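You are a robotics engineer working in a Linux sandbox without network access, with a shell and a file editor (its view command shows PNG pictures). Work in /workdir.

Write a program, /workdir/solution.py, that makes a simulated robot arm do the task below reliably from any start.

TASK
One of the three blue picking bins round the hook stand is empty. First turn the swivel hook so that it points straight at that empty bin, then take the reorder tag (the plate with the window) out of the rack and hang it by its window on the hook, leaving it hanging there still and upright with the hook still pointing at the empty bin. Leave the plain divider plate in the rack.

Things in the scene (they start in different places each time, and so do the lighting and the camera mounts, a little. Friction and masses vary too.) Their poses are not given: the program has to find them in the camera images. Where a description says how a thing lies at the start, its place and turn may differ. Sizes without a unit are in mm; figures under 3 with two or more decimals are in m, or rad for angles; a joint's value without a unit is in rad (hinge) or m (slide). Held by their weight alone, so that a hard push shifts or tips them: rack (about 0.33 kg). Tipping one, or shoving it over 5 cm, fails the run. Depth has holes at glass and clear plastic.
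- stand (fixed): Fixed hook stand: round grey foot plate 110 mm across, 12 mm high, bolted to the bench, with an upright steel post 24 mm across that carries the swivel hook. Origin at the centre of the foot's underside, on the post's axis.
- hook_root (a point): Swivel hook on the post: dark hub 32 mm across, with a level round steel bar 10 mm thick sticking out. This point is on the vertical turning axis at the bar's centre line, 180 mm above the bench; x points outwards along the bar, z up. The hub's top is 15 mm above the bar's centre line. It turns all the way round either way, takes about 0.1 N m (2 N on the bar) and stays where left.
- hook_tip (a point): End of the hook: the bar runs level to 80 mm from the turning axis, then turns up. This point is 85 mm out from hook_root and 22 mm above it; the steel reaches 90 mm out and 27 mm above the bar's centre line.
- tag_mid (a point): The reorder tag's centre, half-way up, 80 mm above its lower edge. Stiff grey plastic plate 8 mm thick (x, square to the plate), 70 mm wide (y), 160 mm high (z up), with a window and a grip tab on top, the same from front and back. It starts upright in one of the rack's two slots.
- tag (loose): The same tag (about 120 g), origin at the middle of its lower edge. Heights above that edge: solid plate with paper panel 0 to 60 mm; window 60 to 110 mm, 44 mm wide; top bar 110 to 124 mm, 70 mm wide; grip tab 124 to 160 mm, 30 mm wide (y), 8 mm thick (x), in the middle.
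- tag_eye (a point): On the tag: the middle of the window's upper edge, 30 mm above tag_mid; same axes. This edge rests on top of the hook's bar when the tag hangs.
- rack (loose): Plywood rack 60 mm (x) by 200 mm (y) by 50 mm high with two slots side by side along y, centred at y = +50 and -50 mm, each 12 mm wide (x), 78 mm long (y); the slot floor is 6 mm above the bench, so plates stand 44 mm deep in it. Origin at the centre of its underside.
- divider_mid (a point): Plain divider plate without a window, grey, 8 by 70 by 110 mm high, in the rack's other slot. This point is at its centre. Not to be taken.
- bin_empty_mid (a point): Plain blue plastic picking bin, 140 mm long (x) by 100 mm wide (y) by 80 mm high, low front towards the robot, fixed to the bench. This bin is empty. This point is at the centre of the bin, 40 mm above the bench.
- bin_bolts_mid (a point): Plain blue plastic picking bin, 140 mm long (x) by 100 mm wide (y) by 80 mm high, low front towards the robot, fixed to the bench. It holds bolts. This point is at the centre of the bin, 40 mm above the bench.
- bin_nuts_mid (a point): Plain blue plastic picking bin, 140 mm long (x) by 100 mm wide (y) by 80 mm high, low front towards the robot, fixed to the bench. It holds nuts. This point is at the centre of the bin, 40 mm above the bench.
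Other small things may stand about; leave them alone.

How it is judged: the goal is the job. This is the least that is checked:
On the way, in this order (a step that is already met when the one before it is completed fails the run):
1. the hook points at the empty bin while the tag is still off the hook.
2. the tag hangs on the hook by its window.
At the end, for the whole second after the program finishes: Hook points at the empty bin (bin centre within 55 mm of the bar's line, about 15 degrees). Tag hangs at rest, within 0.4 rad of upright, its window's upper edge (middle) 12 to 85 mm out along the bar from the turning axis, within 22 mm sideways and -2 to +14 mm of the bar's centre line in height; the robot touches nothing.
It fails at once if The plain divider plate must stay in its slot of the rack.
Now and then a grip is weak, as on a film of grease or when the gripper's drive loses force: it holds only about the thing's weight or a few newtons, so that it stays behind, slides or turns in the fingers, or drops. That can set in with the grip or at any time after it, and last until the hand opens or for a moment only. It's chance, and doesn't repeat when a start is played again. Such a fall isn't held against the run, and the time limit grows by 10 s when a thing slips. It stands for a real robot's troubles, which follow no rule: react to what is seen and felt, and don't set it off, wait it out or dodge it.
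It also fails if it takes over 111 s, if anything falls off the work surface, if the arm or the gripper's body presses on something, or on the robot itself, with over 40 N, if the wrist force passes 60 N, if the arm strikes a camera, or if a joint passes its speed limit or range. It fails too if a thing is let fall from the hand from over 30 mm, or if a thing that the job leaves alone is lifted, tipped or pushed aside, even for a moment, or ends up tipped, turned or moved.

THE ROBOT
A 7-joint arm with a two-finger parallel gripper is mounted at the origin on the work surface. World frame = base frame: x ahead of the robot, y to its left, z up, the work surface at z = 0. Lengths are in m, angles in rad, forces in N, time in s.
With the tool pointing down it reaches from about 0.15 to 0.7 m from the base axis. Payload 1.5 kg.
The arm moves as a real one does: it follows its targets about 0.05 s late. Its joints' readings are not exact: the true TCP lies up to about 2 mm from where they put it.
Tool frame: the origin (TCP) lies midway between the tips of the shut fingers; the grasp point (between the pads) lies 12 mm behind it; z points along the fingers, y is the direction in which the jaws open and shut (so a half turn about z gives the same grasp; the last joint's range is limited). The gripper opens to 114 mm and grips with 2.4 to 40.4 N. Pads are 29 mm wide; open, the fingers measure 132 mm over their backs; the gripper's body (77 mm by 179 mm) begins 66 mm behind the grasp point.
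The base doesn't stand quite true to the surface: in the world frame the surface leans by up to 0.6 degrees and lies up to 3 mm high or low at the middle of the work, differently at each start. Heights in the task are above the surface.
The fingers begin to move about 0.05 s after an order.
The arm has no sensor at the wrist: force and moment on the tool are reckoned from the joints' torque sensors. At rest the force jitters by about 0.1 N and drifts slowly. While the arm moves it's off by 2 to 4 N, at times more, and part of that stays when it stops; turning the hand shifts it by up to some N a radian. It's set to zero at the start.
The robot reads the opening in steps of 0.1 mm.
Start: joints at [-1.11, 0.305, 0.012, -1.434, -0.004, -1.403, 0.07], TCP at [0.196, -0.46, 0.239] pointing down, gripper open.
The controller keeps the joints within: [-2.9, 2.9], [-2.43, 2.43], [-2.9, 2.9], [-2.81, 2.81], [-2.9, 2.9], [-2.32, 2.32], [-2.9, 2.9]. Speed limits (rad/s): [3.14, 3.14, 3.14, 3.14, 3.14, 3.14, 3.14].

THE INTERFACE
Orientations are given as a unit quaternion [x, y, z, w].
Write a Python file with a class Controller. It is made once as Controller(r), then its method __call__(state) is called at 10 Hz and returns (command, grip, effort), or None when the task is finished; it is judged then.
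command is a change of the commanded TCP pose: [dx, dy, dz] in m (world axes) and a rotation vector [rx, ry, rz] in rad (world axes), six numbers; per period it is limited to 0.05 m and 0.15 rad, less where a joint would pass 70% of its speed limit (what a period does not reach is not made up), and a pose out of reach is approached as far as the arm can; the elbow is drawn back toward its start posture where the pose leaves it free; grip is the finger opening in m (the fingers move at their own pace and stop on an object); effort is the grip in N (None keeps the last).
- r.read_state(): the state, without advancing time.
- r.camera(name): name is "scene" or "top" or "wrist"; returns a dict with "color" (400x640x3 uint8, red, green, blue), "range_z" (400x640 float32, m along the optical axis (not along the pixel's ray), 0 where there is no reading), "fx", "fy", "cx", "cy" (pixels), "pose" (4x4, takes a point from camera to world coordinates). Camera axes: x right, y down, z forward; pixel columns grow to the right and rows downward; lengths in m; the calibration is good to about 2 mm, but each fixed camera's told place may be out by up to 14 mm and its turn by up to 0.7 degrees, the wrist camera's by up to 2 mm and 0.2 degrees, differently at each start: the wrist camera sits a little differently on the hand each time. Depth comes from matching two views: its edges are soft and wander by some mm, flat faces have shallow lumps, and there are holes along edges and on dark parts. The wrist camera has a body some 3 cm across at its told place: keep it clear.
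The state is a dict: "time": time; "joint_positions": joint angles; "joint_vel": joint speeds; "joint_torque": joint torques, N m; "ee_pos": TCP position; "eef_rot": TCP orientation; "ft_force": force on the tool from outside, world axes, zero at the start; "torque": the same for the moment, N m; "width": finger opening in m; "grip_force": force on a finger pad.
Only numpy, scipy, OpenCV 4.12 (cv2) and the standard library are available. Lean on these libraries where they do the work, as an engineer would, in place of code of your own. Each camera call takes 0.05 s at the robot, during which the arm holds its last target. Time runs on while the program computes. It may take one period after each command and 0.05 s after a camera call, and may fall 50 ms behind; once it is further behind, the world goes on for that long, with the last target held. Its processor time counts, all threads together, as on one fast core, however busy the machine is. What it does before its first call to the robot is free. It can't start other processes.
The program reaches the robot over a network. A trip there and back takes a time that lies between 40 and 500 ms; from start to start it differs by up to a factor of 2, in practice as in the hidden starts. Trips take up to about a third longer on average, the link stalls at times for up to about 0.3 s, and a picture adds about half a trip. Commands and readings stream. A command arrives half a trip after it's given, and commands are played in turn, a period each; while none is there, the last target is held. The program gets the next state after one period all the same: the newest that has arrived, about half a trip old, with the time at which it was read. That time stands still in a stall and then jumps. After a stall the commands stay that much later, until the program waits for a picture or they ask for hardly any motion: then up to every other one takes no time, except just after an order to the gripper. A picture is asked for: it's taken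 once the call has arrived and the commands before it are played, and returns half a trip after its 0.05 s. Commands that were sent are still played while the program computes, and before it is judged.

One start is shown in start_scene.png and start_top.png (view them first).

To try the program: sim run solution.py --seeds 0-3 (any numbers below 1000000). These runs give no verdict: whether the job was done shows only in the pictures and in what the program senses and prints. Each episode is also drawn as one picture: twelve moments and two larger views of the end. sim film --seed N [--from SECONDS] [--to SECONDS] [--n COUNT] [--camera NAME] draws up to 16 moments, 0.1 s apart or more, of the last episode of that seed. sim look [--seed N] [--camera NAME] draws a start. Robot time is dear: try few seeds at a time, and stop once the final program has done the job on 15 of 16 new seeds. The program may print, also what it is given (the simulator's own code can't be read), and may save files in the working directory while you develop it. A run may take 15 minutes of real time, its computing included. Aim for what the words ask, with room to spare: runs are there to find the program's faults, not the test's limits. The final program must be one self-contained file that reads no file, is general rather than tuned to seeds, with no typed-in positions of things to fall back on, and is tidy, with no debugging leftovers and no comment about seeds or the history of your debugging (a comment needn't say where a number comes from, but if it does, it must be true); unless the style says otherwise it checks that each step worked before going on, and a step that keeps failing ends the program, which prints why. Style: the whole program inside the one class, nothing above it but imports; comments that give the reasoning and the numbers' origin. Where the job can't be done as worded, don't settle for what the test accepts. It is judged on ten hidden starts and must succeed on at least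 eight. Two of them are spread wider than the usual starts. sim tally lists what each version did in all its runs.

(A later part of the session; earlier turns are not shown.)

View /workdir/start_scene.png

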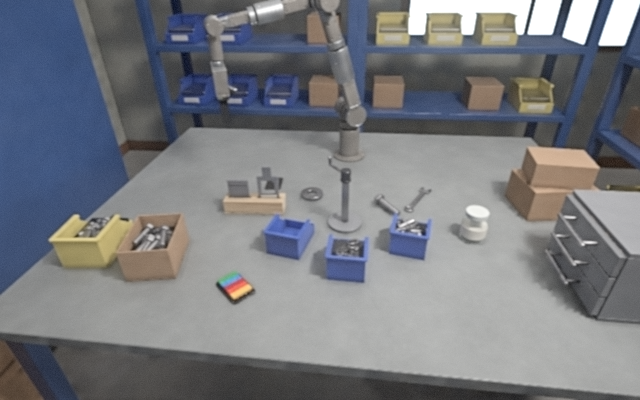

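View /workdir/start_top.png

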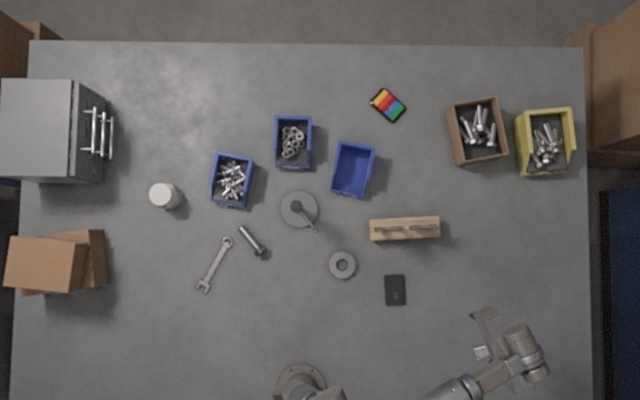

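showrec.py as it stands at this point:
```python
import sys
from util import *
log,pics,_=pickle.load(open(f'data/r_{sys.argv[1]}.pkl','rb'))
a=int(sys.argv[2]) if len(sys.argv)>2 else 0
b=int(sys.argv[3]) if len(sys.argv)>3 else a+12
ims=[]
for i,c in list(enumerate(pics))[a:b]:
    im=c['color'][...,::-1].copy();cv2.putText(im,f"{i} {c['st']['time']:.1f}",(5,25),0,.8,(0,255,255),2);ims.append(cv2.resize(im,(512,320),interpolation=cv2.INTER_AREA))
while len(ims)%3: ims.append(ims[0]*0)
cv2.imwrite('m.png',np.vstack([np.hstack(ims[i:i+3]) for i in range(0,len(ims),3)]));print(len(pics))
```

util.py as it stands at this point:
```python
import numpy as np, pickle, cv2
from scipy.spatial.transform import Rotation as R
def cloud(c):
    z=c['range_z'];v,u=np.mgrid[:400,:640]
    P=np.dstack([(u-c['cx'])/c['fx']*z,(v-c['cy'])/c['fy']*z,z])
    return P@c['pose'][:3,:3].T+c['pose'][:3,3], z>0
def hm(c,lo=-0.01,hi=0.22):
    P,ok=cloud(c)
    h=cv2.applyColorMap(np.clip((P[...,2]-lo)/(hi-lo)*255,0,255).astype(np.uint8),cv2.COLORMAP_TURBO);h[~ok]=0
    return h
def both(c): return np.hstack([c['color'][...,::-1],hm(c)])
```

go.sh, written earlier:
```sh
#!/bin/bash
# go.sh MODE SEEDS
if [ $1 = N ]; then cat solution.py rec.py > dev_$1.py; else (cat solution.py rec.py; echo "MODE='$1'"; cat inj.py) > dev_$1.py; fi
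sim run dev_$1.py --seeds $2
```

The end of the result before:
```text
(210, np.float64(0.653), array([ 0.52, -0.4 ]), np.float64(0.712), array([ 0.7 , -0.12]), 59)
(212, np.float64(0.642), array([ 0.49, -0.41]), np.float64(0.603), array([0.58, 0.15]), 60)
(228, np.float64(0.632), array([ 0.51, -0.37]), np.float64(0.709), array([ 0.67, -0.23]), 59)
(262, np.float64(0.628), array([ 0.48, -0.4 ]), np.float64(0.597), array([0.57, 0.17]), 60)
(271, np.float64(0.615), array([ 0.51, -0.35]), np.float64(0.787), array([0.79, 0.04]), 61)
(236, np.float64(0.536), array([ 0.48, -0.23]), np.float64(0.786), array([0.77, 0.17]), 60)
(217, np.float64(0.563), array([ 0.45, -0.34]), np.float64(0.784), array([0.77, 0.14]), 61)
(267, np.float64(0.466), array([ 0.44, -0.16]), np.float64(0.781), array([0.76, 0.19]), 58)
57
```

```bash
cd /workdir; ./go.sh N 19; (cat solution.py rec.py; echo "Controller.EASY_ELBOW=1.05") > dev_L.py; sim run dev_L.py --seeds 271; ./go.sh S 21; python3 showrec.py 31 5 11; python3 - <<'E'
from util import *
for k in (30,31):
    log,p,m=pickle.load(open(f'data/r_{k}.pkl','rb'));q=np.array([l[0]['joint_positions'] for l in log]);print(q.min(0).round(2),q.max(0).round(2),m['hook'][:3,3],m['rack'][:2,3])
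E
```

View /workdir/m.png

```text
seed 19: ran (32.27 s, 0.4 s of it while the program computed)
  peaks (forces smoothed over 0.04 s; joint_speed as a share of its limit): {'wrist_N': 7.32, 'joint_speed': 0.38}
  printed:
     11.4 s  the hook points at the empty bin, -0.5 deg off
     18.9 s  the tag is in the hand
     30.8 s  done: the tag hangs still, hook -0.3 deg off the bin
    saved 30
seed 19 drawn, picture: /workdir/pics/film_34_19.png
1 run
seed 271: ran (34.03 s, 0.28 s of it while the program computed)
  peaks (forces smoothed over 0.04 s; joint_speed as a share of its limit): {'wrist_N': 4.71, 'joint_speed': 0.42}
  printed:
     11.8 s  the hook points at the empty bin, +0.8 deg off
     20.0 s  the tag is in the hand
     32.5 s  done: the tag hangs still, hook +0.8 deg off the bin
    saved 31
seed 271 drawn, picture: /workdir/pics/film_35_271.png
1 run
seed 21: ran (75.23 s, 1.1 s of it while the program computed)
  peaks (forces smoothed over 0.04 s; joint_speed as a share of its limit): {'wrist_N': 8.14, 'joint_speed': 0.62}
  printed:
     10.8 s  the hook points at the empty bin, -0.5 deg off
     17.7 s  the tag is in the hand
     20.7 s  INJECT
     21.6 s  the tag has slipped out of the hand
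     23.1 s  the tag has fallen and leans 73 deg from upright
     47.7 s  the tag is set down upright
     55.3 s  the hook points at the empty bin, -0.6 deg off
     63.1 s  the tag is in the hand
     73.8 s  done: the tag hangs still, hook -0.4 deg off the bin
    saved 32
seed 21 drawn, picture: /workdir/pics/film_36_21.png
1 run
14
[-1.12  0.12 -0.04 -1.65 -0.17 -1.78 -0.75] [ 0.1   0.78  0.49 -0.58  0.02 -1.2   1.02] [0.53774303 0.03222255 0.17855027] [ 0.52502513 -0.41386206]
[-1.11  0.14  0.01 -1.61 -0.22 -1.88 -0.75] [ 0.15  0.69  0.38 -0.69  0.   -1.22  1.76] [0.54801606 0.02793788 0.17992586] [ 0.49065756 -0.35562513]
```

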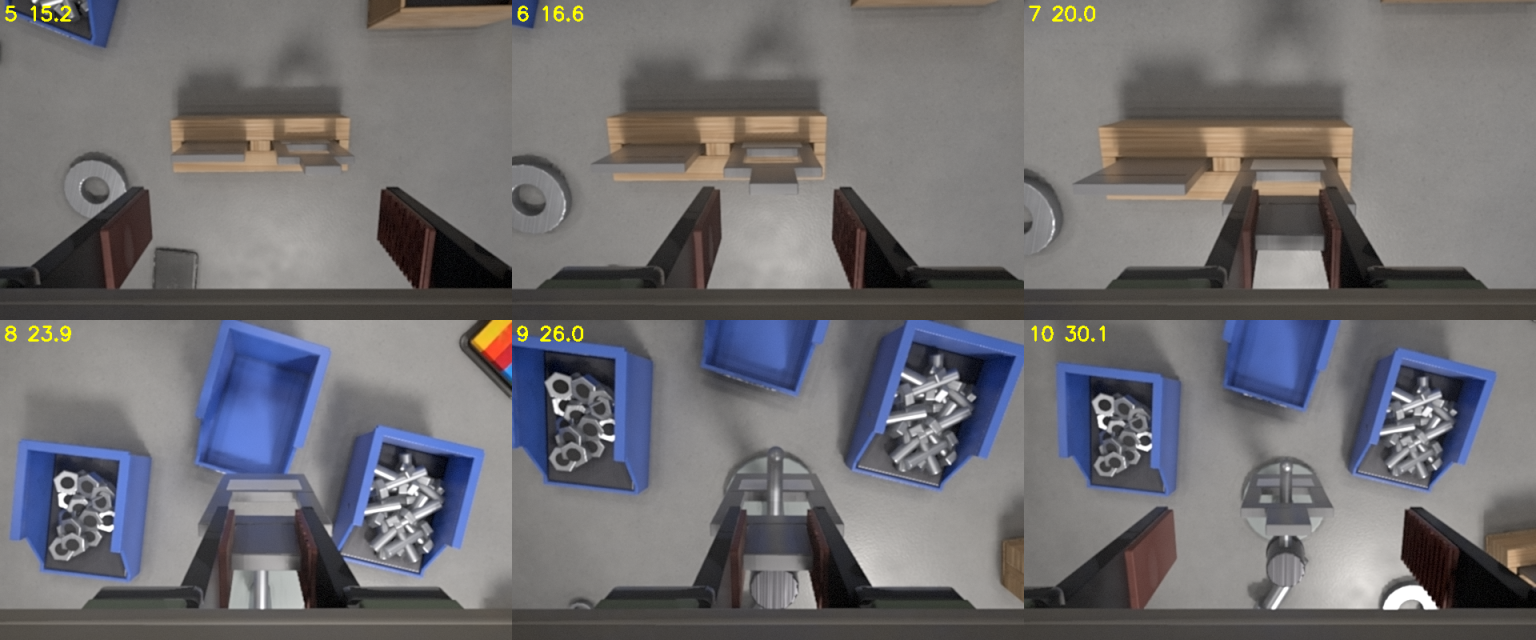

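```bash
cd /workdir; sed -n '618,1110p' solution.py; awk 'length>120{print FNR}' solution.py; grep -n -i "seed" solution.py
```

```text
        # The hook may have turned since the pictures were taken, so its model takes its place.
        p = self.local(self.hook, points)
        points = self.voxels(points[(np.hypot(p[:, 0], p[:, 1]) > 0.11) | (p[:, 2] < -0.06)], voxel)
        post = [self.ray(a) * (0.016 if z > -0.017 else 0.012) + [0, 0, z]
                for a in np.arange(12) * np.pi / 6 for z in np.arange(0.015, -0.17, -0.005)]
        bar = [(x, y, z) for x in np.arange(0.016, 0.091, 0.004) for y in (-0.005, 0.005)
               for z in (-0.005, 0.005, 0.027 if x > 0.075 else 0)]
        return np.vstack([points, self.world(self.hook, post), self.world(self.hook, bar)])

    def hand_parts(self, shut, opening):
        """Boxes round the hand in tool axes, as (centre, half size, clearance wanted).

        Fingers, their carriages and the body's lower end are as the wrist camera's depth shows
        them; further up, out of its sight, the task's sizes and a guess for the wrist are used.
        """
        inner, outer = shut / 2, opening / 2 + 0.010
        fingers = [((0, side * (inner + outer) / 2, -0.04), (self.HALF_PAD, (outer - inner) / 2, 0.04), 0.0)
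                   for side in (-1, 1)]
        carriages = ((0, 0, -0.089), (0.021, outer + 0.02, 0.008), 0.003)
        body = ((0, 0, -0.145), (0.024, 0.090, 0.050), 0.005)
        flange = ((0, 0, -0.155), (0.039, 0.039, 0.045), 0.005)
        camera = ((0.05, 0, -0.17), (0.035, 0.025, 0.025), 0.015)
        wrist = ((0, 0, -0.29), (0.055, 0.055, 0.09), 0.015)
        return [*fingers, carriages, body, flange, camera, wrist]

    def clear(self, T, parts, obstacles):
        p = self.local(T, obstacles)
        for centre, half, margin in parts:
            lowest = self.height(self.bench, self.world(T, centre)) - np.abs(T[2, :3]) @ half
            if lowest < margin - 0.0015:
                return False
            inside = p[np.abs(p[:, 2] - centre[2]) < half[2] + margin, :2]
            if (np.abs(inside - centre[:2]) < np.add(half[:2], margin)).all(axis=1).sum() > 2:
                return False
        return True

    # ------------------------------------------------------------------- vision

    def picture(self, name):
        shot = self.robot.camera(name)
        self.state = self.robot.read_state()
        if name == "wrist":
            shot["pose"] = self.pose(-self.tool()[:3, :3] @ self.camera_error) @ shot["pose"]
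        z = shot["range_z"]
        v, u = np.indices(z.shape, np.float32)
        rays = np.dstack([(u - shot["cx"]) / shot["fx"] * z, (v - shot["cy"]) / shot["fy"] * z, z])
        shot["xyz"] = self.world(shot["pose"], rays)
        shot["valid"] = z > 0
        shot["hsv"] = cv2.cvtColor(shot["color"], cv2.COLOR_RGB2HSV)
        return shot

    def look(self):
        """A wrist picture with the arm at rest, without the hand and the smear along depth edges.

        A picture is taken only after all commands are played, so this is also the moment to set
        the target back to where the tool really is.
        """
        yield from self.wait(0.3)
        shot = self.picture("wrist")
        self.target = self.tool()
        z, kernel = shot["range_z"], np.ones((3, 3), np.uint8)
        step = cv2.dilate(z, kernel) - cv2.erode(np.where(shot["valid"], z, np.float32(9)), kernel)
        x, y, z = np.moveaxis(self.local(self.target, shot["xyz"]), 2, 0)
        body = (z < -0.055) & (np.abs(x) < 0.06)
        fingers = (z < 0.007) & (np.abs(x) < 0.022)
        if self.jaws == 0:
            fingers &= np.abs(y) > self.state["width"] / 2 - 0.005      # keep what is held between them
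        shot["valid"] &= (step < 0.010) & ~body & ~fingers
        shot["points"] = shot["xyz"][shot["valid"]]
        shot["grey"] = shot["valid"] & ~self.blue(shot, 95) & ~self.wood(shot, 65)
        return shot

    def look_from(self, view, jaws=0.0):
        """Rises, straight up while among the bins, goes to a view and takes a picture there."""
        yield from self.travel(self.raised(0.14), self.drawn_in(self.raised(self.SAFE_HEIGHT)), speed=0.25)
        self.jaws = jaws
        yield from self.travel(self.drawn_in(view))
        return (yield from self.look())

    def calibrate_on_fingers(self, shot):
        """The shut fingers show by how much the wrist camera is out across the tool axis.

        Half of what is seen counts: checked against pushes on the bar, the rest is lumps in the depth.
        """
        p = self.local(self.target, shot["xyz"][shot["range_z"] > 0])
        p = p[(np.abs(p[:, 2] + 0.025) < 0.02) & (np.abs(p[:, 1]) < 0.02) & (np.abs(p[:, 0] - self.HALF_PAD) < 0.006)]
        if len(p) > 300 and self.state["width"] < 0.003:
            seen = [np.median(p[:, 0]) - self.HALF_PAD, np.percentile(p[:, 1], [3, 97]).mean(), 0]
            self.camera_error = (self.camera_error + seen) / 2

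    @staticmethod
    def blue(shot, saturation):
        return cv2.inRange(shot["hsv"], (100, saturation, 15), (130, 255, 255)) > 0

    @staticmethod
    def wood(shot, saturation):
        return cv2.inRange(shot["hsv"], (5, saturation, 40), (30, 255, 255)) > 0

    def bench_plane(self, shot):
        """The bench as z = a x + b y + c, fitted in ever narrower bands to shed what lies on it."""
        p = shot["xyz"][shot["valid"]]
        p = self.thin(p[(np.abs(p[:, 2]) < 0.05) & (np.hypot(p[:, 0], p[:, 1]) < 0.9) & (p[:, 0] > 0.1)], 4000)
        terms = np.c_[p[:, :2], np.ones(len(p))]
        plane = np.array([0, 0, np.median(p[:, 2])])
        for band in (0.015, 0.008, 0.005, 0.003):
            near = np.abs(terms @ plane - p[:, 2]) < band
            plane = np.linalg.lstsq(terms[near], p[near, 2], rcond=None)[0]
        return plane

    @staticmethod
    def blobs(shot, mask, least=8):
        labels, _ = ndimage.label(mask & shot["valid"], np.ones((3, 3)))
        for index, window in enumerate(ndimage.find_objects(labels), 1):
            member = labels[window] == index
            if member.sum() >= least:
                yield shot["xyz"][window][member]

    def find_empty_bin(self, shot):
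        """Only the empty bin shows its floor, so only it holds a blue disc 50 mm across."""
        xyz, valid = shot["xyz"], shot["valid"]
        height = self.height(self.bench_plane(shot), xyz)
        on_bench = valid & (np.abs(height - 0.04) < 0.06) & (np.hypot(xyz[..., 0], xyz[..., 1]) < 1.05)
        blue = self.blue(shot, 55) & (cv2.dilate(on_bench.astype(np.uint8), np.ones((9, 9), np.uint8)) > 0)
        inside = cv2.distanceTransform(blue.astype(np.uint8), cv2.DIST_L2, 5)
        pixel = shot["pose"][2, 3] / shot["fx"]
        labels, count = ndimage.label(inside > 0.025 / pixel)
        if count == 0:
            return None
        core = labels == labels.flat[np.argmax(inside)]
        near = cv2.distanceTransform((~core).astype(np.uint8), cv2.DIST_L2, 5) < 0.033 / pixel
        # The walls alone: at the rim the colour bleeds onto the bench behind.
        walls = xyz[near & blue & on_bench & (height > 0.015)]
        if len(walls) < 50:
            return None
        centre, long, short, _ = self.rectangle(walls)
        return centre if abs(long - 0.14) < 0.05 and abs(short - 0.10) < 0.05 else None

    def find_post(self, shot, bin_centre):
        """The stand is the one slim thing near the bins that is about 0.2 m high."""
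        plane = self.bench_plane(shot)
        best = []
        for points in self.blobs(shot, self.height(plane, shot["xyz"]) > 0.13):
            centre, long, _, _ = self.rectangle(points)
            top = self.height(plane, points).max()
            if long < 0.14 and 0.17 < top < 0.23 and np.linalg.norm(centre - bin_centre) < 0.33:
                best = max(best, points, key=len)
        return np.r_[np.median(best[:, :2], axis=0), 0] if len(best) else None

    def find_rack(self, shot):
        """The wood-coloured top, 50 mm up, whose outline is nearest to 200 by 60 mm."""
        height = self.height(self.bench_plane(shot), shot["xyz"])
        found = []
        for points in self.blobs(shot, self.wood(shot, 30) & (height > 0.03) & (height < 0.075)):
            centre, long, short, angle = self.rectangle(points)
            if np.linalg.norm(centre) < 0.8:
                found.append((abs(long - 0.2) + abs(short - 0.06), *centre, angle))
        if not found or min(found)[0] > 0.05:
            return None
        _, *centre, angle = min(found)
        return self.pose(centre, angle + np.pi / 2)

    def fit(self, start, residuals, freedoms):
        """Moves a pose (x, y, z, yaw, pitch, roll: the first few) onto the points.

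        Returns the pose and the share of the points that lie within 2 mm of the shape.
        """
        def moved(x):
            return start @ self.pose(x[:3], *x[3:])

        result = least_squares(lambda x: residuals(moved(x)), np.zeros(freedoms), loss="soft_l1", f_scale=0.001,
                               x_scale=np.repeat([0.005, 0.075], 3)[:freedoms], max_nfev=25, ftol=1e-3)
        return moved(result.x), np.mean(np.abs(result.fun) < 0.002)

    def fit_hook(self, points, start, anchor=0.0):
        """The anchor holds the hub near its start, for pictures in which little of it shows."""
        p = self.local(start, points)
        points = self.thin(points[(np.hypot(p[:, 0], p[:, 1]) < 0.1) & (np.abs(p[:, 2] - 0.008) < 0.025)])
        if len(points) < 60:
            return None
        hook, share = self.fit(start, lambda T: np.r_[self.hook_distance(T, points), anchor * (T - start)[:3, 3]], 4)
        return hook if share > 0.6 else None

    def find_hook(self, points, near):
        """The hub is the densest patch at the height of its top; the bar is what sticks out of it."""
        height = self.height(self.bench, points)
        points = points[(height > 0.172) & (height < 0.215) & (np.linalg.norm((points - near)[:, :2], axis=1) < 0.16)]
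        cap = self.thin(points[np.abs(self.height(self.bench, points) - 0.195) < 0.004], 300)
        if len(cap) < 30:
            return None
        close = np.linalg.norm(cap[:, None] - cap, axis=2) < 0.02
        hub = cap[close[close.sum(axis=1).argmax()]].mean(axis=0)
        out = np.linalg.norm((points - hub)[:, :2], axis=1)
        bar = points[(out > 0.03) & (out < 0.095)]
        if len(bar) < 30 or np.sum(np.abs(out - 0.08) < 0.015) < 10:
            return None
        return self.fit_hook(points, self.pose(hub - [0, 0, 0.015], self.heading(np.median(bar, axis=0) - hub)))

    def refine_hook(self, shot, tag):
        """Measures the bar in the same picture as the held tag, so that the camera's error cancels."""
        hook = self.fit_hook(self.without_tag(shot["points"], tag), self.hook, anchor=2.0)
        self.hook = self.hook if hook is None else hook

    def without_tag(self, points, tag):
        points = points[self.height(self.bench, points) > 0.15]
        return points[self.tag_distance(tag, points) > 0.006]

    def fit_tag(self, shot, points, start, least_share=0.75):
        """Fits the tag to points. Only the face towards the camera counts, as the other cannot be seen."""
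        points = self.thin(points[self.hook_distance(self.hook, points) > 0.004])
        if len(points) < 100:
            return None
        side = np.sign(self.local(start, shot["pose"][:3, 3])[0])

        def residuals(eye):
            x, y, z = self.local(eye, points).T
            return self.box(side * x - 0.004, self.tag_outline(y, z + self.EYE))

        eye, share = self.fit(start @ self.pose((0, 0, self.EYE)), residuals, 6)
        tag = eye @ self.pose((0, 0, -self.EYE))
        return tag if share > least_share and self.tag_shows(shot, tag) else None

    def tag_shows(self, shot, tag):
        """Whether the picture has a surface where this pose puts the tag, and does not see through it."""
        side = np.sign(self.local(tag, shot["pose"][:3, 3])[0])
        y, z = np.mgrid[-0.032:0.033:0.004, 0.003:0.16:0.004].reshape(2, -1)
        face = np.c_[np.full(len(y), side * 0.004), y, z][self.tag_outline(y, z) < -0.002]
        seen, valid, beyond = self.seen_at(shot, self.world(tag, face))
        there = valid & (self.tag_distance(tag, seen) < 0.003)
        missing = valid & ~there & (beyond > 0.004)
        return there.mean() > 0.1 and missing.sum() < 0.2 * there.sum()

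    def seen_at(self, shot, points):
        """What the pixel of each point shows, whether that is a reading, and how much further off it is."""
        x, y, z = self.local(shot["pose"], points).T
        u, v = np.rint([x / z * shot["fx"] + shot["cx"], y / z * shot["fy"] + shot["cy"]]).astype(int)
        rows, columns = shot["valid"].shape
        within = (z > 0) & (u >= 0) & (u < columns) & (v >= 0) & (v < rows)
        u, v = u * within, v * within
        return shot["xyz"][v, u], within & shot["valid"][v, u], shot["range_z"][v, u] - z

    def refine_tag(self, shot, tag):
        """Fits the tag near a pose; None if it is not there within several mm."""
        points = shot["xyz"][shot["grey"]]
        points = points[(np.abs(self.local(tag, points) - [0, 0, 0.08]) < [0.014, 0.043, 0.088]).all(axis=1)]
        points = points[self.height(self.bench, points) > 0.005]
        for gate in (0.008, 0.004):
            tag = self.fit_tag(shot, points[self.tag_distance(tag, points) < gate], tag, 0.6)
            if tag is None:
                break
        return tag

    def tag_in_hand(self, shot, grasp, floor):
        """Fits the held tag, allowing for its having slid down or swung between the pads."""
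        points = shot["points"]
        x, y, z = self.local(self.target, points).T
        points = points[(np.abs(y) < 0.075) & (np.hypot(x, z) < 0.17) & (self.height(self.bench, points) > floor)]
        post = np.linalg.norm((points - self.hook[:3, 3])[:, :2], axis=1) < 0.02
        points = points[~post]
        for swing in (0, 0.3, -0.3, 0.7, -0.7):
            for slide in (0, 0.015):
                start = self.lifted(self.target @ self.pose(pitch=swing) @ np.linalg.inv(grasp), -slide)
                tag = self.fit_tag(shot, points[self.tag_distance(start, points) < 0.02], start)
                if tag is not None:
                    return tag
        return None

    def find_upright_tag(self, shot):
        """A tag that stands or hangs: a slim thing whose top is higher than the divider's."""
        height = self.height(self.bench, shot["xyz"])
        high = shot["valid"] & (height > 0.135) & (height < 0.27)
        high[high] = self.hook_distance(self.hook, shot["xyz"][high]) > 0.006
        upper = shot["xyz"][shot["grey"] & (height > 0.06)]
        for blob in sorted(self.blobs(shot, high, 40), key=len, reverse=True):
            if self.rectangle(blob)[1] > 0.1:
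                continue
            top = np.percentile(blob[:, 2], 95)
            tab = np.median(blob[blob[:, 2] > top - 0.01], axis=0)
            below = (np.linalg.norm((upper - tab)[:, :2], axis=1) < 0.045) & (np.abs(top - upper[:, 2] - 0.045) < 0.05)
            points = upper[below]
            points = points[self.hook_distance(self.hook, points) > 0.006]
            if len(points) < 100:
                continue
            along = np.linalg.eigh(np.cov(points[:, :2].T))[1][:, 1]
            start = self.pose((*tab[:2], top - self.TAG_HEIGHT), self.heading(along) + np.pi / 2)
            tag = self.fit_tag(shot, points, start)
            if tag is not None:
                return tag
        return None

    def find_lying_tag(self, shot):
        """A tag in any pose: its outline is sought in every flat grey patch above the bench."""
        height = self.height(self.bench, shot["xyz"])
        points = self.voxels(shot["xyz"][shot["grey"] & (height > 0.005) & (height < 0.25)], 0.003)
        if len(points) < 200:
            return None
        tree, unused, matches = cKDTree(points), np.ones(len(points), bool), []
        for seed in np.random.default_rng(0).permutation(len(points))[:300]:
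            patch = points[tree.query_ball_point(points[seed], 0.013)]
            if not unused[seed] or len(patch) < 35 or np.linalg.eigvalsh(np.cov(patch.T))[0] > 0.0012 ** 2:
                continue
            for reach in (0.03, 0.06, 0.1):
                centre, axes = patch.mean(axis=0), np.linalg.eigh(np.cov(patch.T))[1]
                offsets = points - centre
                flat = (np.abs(offsets @ axes[:, 0]) < 0.002) & (np.linalg.norm(offsets, axis=1) < reach)
                patch = points[flat]
            unused &= ~flat
            if len(patch) > 250 and len(matches) < 20:      # a third of the tag's face
                matches.append(self.match_outline(shot, points[seed], patch))
        for score, tag in sorted(matches, key=lambda match: -match[0])[:3]:
            tag = self.refine_tag(shot, tag) if score > 0.45 else None
            if tag is not None:
                return tag
        return None

    def match_outline(self, shot, seed, patch):
        """The best pose of the tag with its face in a patch's plane, and a score of at most 1."""
        cell, centre, axes = self.CELL, patch.mean(axis=0), np.linalg.eigh(np.cov(patch.T))[1]
        normal = axes[:, 0] * np.sign(axes[:, 0] @ (shot["pose"][:3, 3] - centre))
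        plane = self.pose(seed - normal * ((seed - centre) @ normal))
        plane[:3, :3] = np.c_[normal, axes[:, 2], np.cross(normal, axes[:, 2])]
        # +1 where the plane is seen, -1 where the camera sees through it, 0 where it is hidden.
        grid = np.mgrid[-64:65, -64:65].reshape(2, -1).T * cell
        seen, valid, _ = self.seen_at(shot, self.world(plane, np.c_[np.zeros(len(grid)), grid]))
        offset = self.local(plane, seen)[:, 0]
        evidence = (valid * (1.0 * (np.abs(offset) < 0.002) - (offset < -0.0035))).reshape(129, 129).astype(np.float32)
        best = (-np.inf, None)
        for angle, template in self.templates:
            _, score, _, (column, row) = cv2.minMaxLoc(cv2.matchTemplate(evidence, template, cv2.TM_CCORR))
            if score > best[0]:
                best = (score, ((-0.004, (row - 32) * cell, (column - 32) * cell), 0, 0, angle))
        return best[0], plane @ self.pose(*best[1]) @ self.pose((0, 0, -self.TAG_HEIGHT / 2))

    def outline_templates(self):
        """The tag's face at every 6 deg: half the weight on the plate, half against its window and rim."""
        a, b = np.mgrid[-32:33, -32:33] * self.CELL
        for angle in np.radians(np.arange(0, 360, 6)):
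            cos, sin = np.cos(angle), np.sin(angle)
            distance = self.tag_outline(a * cos + b * sin, b * cos - a * sin + self.TAG_HEIGHT / 2)
            plate, rim = distance < -0.001, (distance > 0.002) & (distance < 0.012)
            yield angle, (plate / plate.sum() - rim / rim.sum()).astype(np.float32) / 2

    # ------------------------------------------------------------------- motion

    def tool(self):
        T = self.pose(self.state["ee_pos"])
        T[:3, :3] = Rotation.from_quat(self.state["eef_rot"]).as_matrix()
        return T

    def holding(self):
        return self.state["width"] > self.THICKNESS / 2

    def posture(self, T):
        """Base angle, elbow bend and the three wrist angles for a tool pose, with the elbow straight up."""
        x, y, z = T[:3, 3] - self.HAND * T[:3, 2]
        azimuth, out, up = np.arctan2(y, x), np.hypot(x, y), z - self.SHOULDER
        upper, fore = self.UPPER_ARM, self.FOREARM
        elbow = np.arccos(np.clip((out ** 2 + up ** 2 - upper ** 2 - fore ** 2) / (2 * upper * fore), -1, 1))
        slope = np.arctan2(out, up) + np.arctan2(upper * np.sin(elbow), fore + upper * np.cos(elbow))
        wrist = self.pose(yaw=azimuth, pitch=slope)[:3, :3].T @ T[:3, :3]
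        return np.array([azimuth, elbow, np.arctan2(wrist[1, 2], wrist[0, 2]), np.arccos(np.clip(wrist[2, 2], -1, 1)),
                         np.arctan2(-wrist[2, 1], wrist[2, 0])])

    def reachable(self, T):
        """Inside the joints' ranges with a margin, away from a straight wrist or arm, and off the base."""
        azimuth, elbow, swivel, bend, spin = self.posture(T)
        return (abs(azimuth) < 2.0 and 0.45 < elbow < 2.5 and abs(swivel) < 2.0 and 0.5 < bend < 2.15
                and abs(spin) < 2.7 and np.linalg.norm((T[:3, 3] - self.HAND * T[:3, 2])[:2]) > 0.2)

    def drawn_in(self, T):
        """The pose, moved towards the base as far as it takes to keep the elbow bent."""
        while self.posture(T)[1] < 0.55:
            T = self.pose(-0.005 * self.ray(self.posture(T)[0])) @ T
        return T

    def coordinates(self, T):
        """Position, swing from straight down and yaw, in which paths are straight lines.

        Of the yaws a full turn apart it takes the one that the last joint can get to.
        """
        axis = np.array([T[1, 2], -T[0, 2], 0])
        swing = axis * np.arctan2(np.linalg.norm(axis), -T[2, 2]) / (np.linalg.norm(axis) + 1e-12)
        yaw = self.heading(cv2.Rodrigues(swing)[0].T @ T[:3, 0])
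        azimuth, _, _, _, spin = self.posture(T)
        return np.r_[T[:3, 3], swing[:2], azimuth - spin + self.wrap(yaw - azimuth + spin)]

    def from_coordinates(self, c):
        T = self.down(c[:3], c[5])
        T[:3, :3] = cv2.Rodrigues(np.array([c[3], c[4], 0.0]))[0] @ T[:3, :3]
        return T

    def steps(self, poses, speed, turn):
        """One pose per period along a path, taking three periods to gather speed and three to stop."""
        path = np.array([self.coordinates(T) for T in poses])
        legs, joints = np.diff(path, axis=0), np.diff([self.posture(T) for T in poses], axis=0)
        seconds = np.max([np.linalg.norm(legs[:, :3], axis=1) / speed, np.linalg.norm(legs[:, 3:], axis=1) / turn,
                          np.abs(joints).max(axis=1) / (1.2 * turn)], axis=0)
        marks = np.r_[0, np.cumsum(seconds + 1e-9)]
        count = np.arange(1, int(np.ceil(marks[-1] * 10)) + 4) if marks[-1] > 0.005 else np.ones(1)
        pace = np.minimum(np.minimum(count, count[::-1]), 4)
        for mark in np.cumsum(pace) / pace.sum() * marks[-1]:
            yield self.from_coordinates([np.interp(mark, marks, column) for column in path.T])

    def move(self, *poses, speed=0.35, turn=1.1, force=20.0, carrying=False):
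        """Follows a path. Stops, and returns False, if the force changes too much or the tag is gone."""
        rest = self.state["ft_force"]
        for goal in self.steps([self.target, *poses], speed, turn):
            # What passes 0.22 rad a period on a joint is cut off and not made up: split such steps.
            change = np.abs(self.wrap(self.posture(goal) - self.posture(self.target))).max()
            parts = int(np.clip(np.ceil(change / 0.16), 1, 4))
            spin = Rotation.from_matrix(goal[:3, :3] @ self.target[:3, :3].T).as_rotvec() / parts
            shift = (goal - self.target)[:3, 3] / parts
            for _ in range(parts):
                if np.linalg.norm(self.state["ft_force"] - rest) > force or (carrying and not self.holding()):
                    return False
                turned = cv2.Rodrigues(spin)[0] @ self.target[:3, :3]
                self.target = self.pose(self.target[:3, 3] + shift)
                self.target[:3, :3] = turned
                yield np.r_[shift, spin]
        return True

    def travel(self, *poses, **limits):
        if not (yield from self.move(*poses, force=25.0, **limits)):
            raise RuntimeError("the hand met something on a path that should be free")

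    @staticmethod
    def wait(seconds):
        for _ in range(round(seconds * 10)):
            yield np.zeros(6)

    def raised(self, height):
        return self.above(self.target, height)

    def above(self, T, height):
        return self.lifted(T, max(0.0, height - T[2, 3]))

    def lifted(self, T, distance):
        return self.pose((0, 0, distance)) @ T

    def backed(self, tool, distance):
        return tool @ self.pose((0, 0, -distance))

    def outward(self, tag, limit):
        """The tag is the same from front and back: turn it if its x is further than this from outwards."""
        turned = abs(self.wrap(self.heading(tag[:3, 0]) - self.heading(tag[:3, 3]))) > limit
        return tag @ self.pose(yaw=np.pi) if turned else tag

    # ----------------------------------------------------------------- geometry

    def tag_outline(self, y, z):
        """Signed distance from the outline of the tag's face."""
        y = np.abs(y)
        plate = self.box(y - self.TAG_WIDTH / 2, np.abs(z - 0.062) - 0.062)
        tab = self.box(y - self.TAB_WIDTH / 2, np.abs(z - 0.100) - 0.060)
        window = self.box(y - 0.022, np.abs(z - 0.085) - 0.025)
        return np.maximum(np.minimum(plate, tab), -window)

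    def tag_distance(self, tag, points):
        x, y, z = self.local(tag, points).T
        return self.box(np.abs(x) - 0.004, self.tag_outline(y, z))

    def hook_distance(self, hook, points):
        """Signed distance from the hub (taken down to the bench), the bar and its upturned end."""
        p = self.local(hook, points)
        distance = self.box(np.hypot(p[:, 0], p[:, 1]) - 0.016, p[:, 2] - 0.015)
        for start, span in np.array([[[0, 0, 0], [0.080, 0, 0]], [[0.080, 0, 0], [0.005, 0, 0.022]]]):
            along = np.clip((p - start) @ span / (span @ span), 0, 1)
            distance = np.minimum(distance, np.linalg.norm(p - start - along[:, None] * span, axis=1) - self.BAR_RADIUS)
        return distance

    @staticmethod
    def box(*excess):
        """Signed distance from a box, given how far a point is outside each pair of its faces."""
        excess = np.array(excess)
        return np.sqrt((np.maximum(excess, 0) ** 2).sum(axis=0)) + np.minimum(excess.max(axis=0), 0)

    def rectangle(self, points):
        """Centre, length, width and direction of the least rectangle round all but stray points, from above."""
        angles = np.radians(np.arange(0, 180, 2))
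        axes = np.array([np.cos(angles), np.sin(angles)])
        low, high = np.percentile(self.thin(points, 1500)[:, :2] @ axes, [1, 99], axis=0)
        size = high - low
        square = np.roll(size, 45)
        long = np.argmin(np.where(size >= square, size * square, np.inf))
        sides = [long, (long + 45) % 90]
        return np.r_[axes[:, sides] @ (low + high)[sides] / 2, 0], size[long], square[long], angles[long]

    @staticmethod
    def voxels(points, size):
        keys = np.floor(points / size).astype(np.int64) @ [1 << 32, 1 << 16, 1]
        return points[np.unique(keys, return_index=True)[1]]

    @staticmethod
    def thin(points, count=700):
914:        for seed in np.random.default_rng(0).permutation(len(points))[:300]:
915:            patch = points[tree.query_ball_point(points[seed], 0.013)]
916:            if not unused[seed] or len(patch) < 35 or np.linalg.eigvalsh(np.cov(patch.T))[0] > 0.0012 ** 2:
925:                matches.append(self.match_outline(shot, points[seed], patch))
932:    def match_outline(self, shot, seed, patch):
936:        plane = self.pose(seed - normal * ((seed - centre) @ normal))
```

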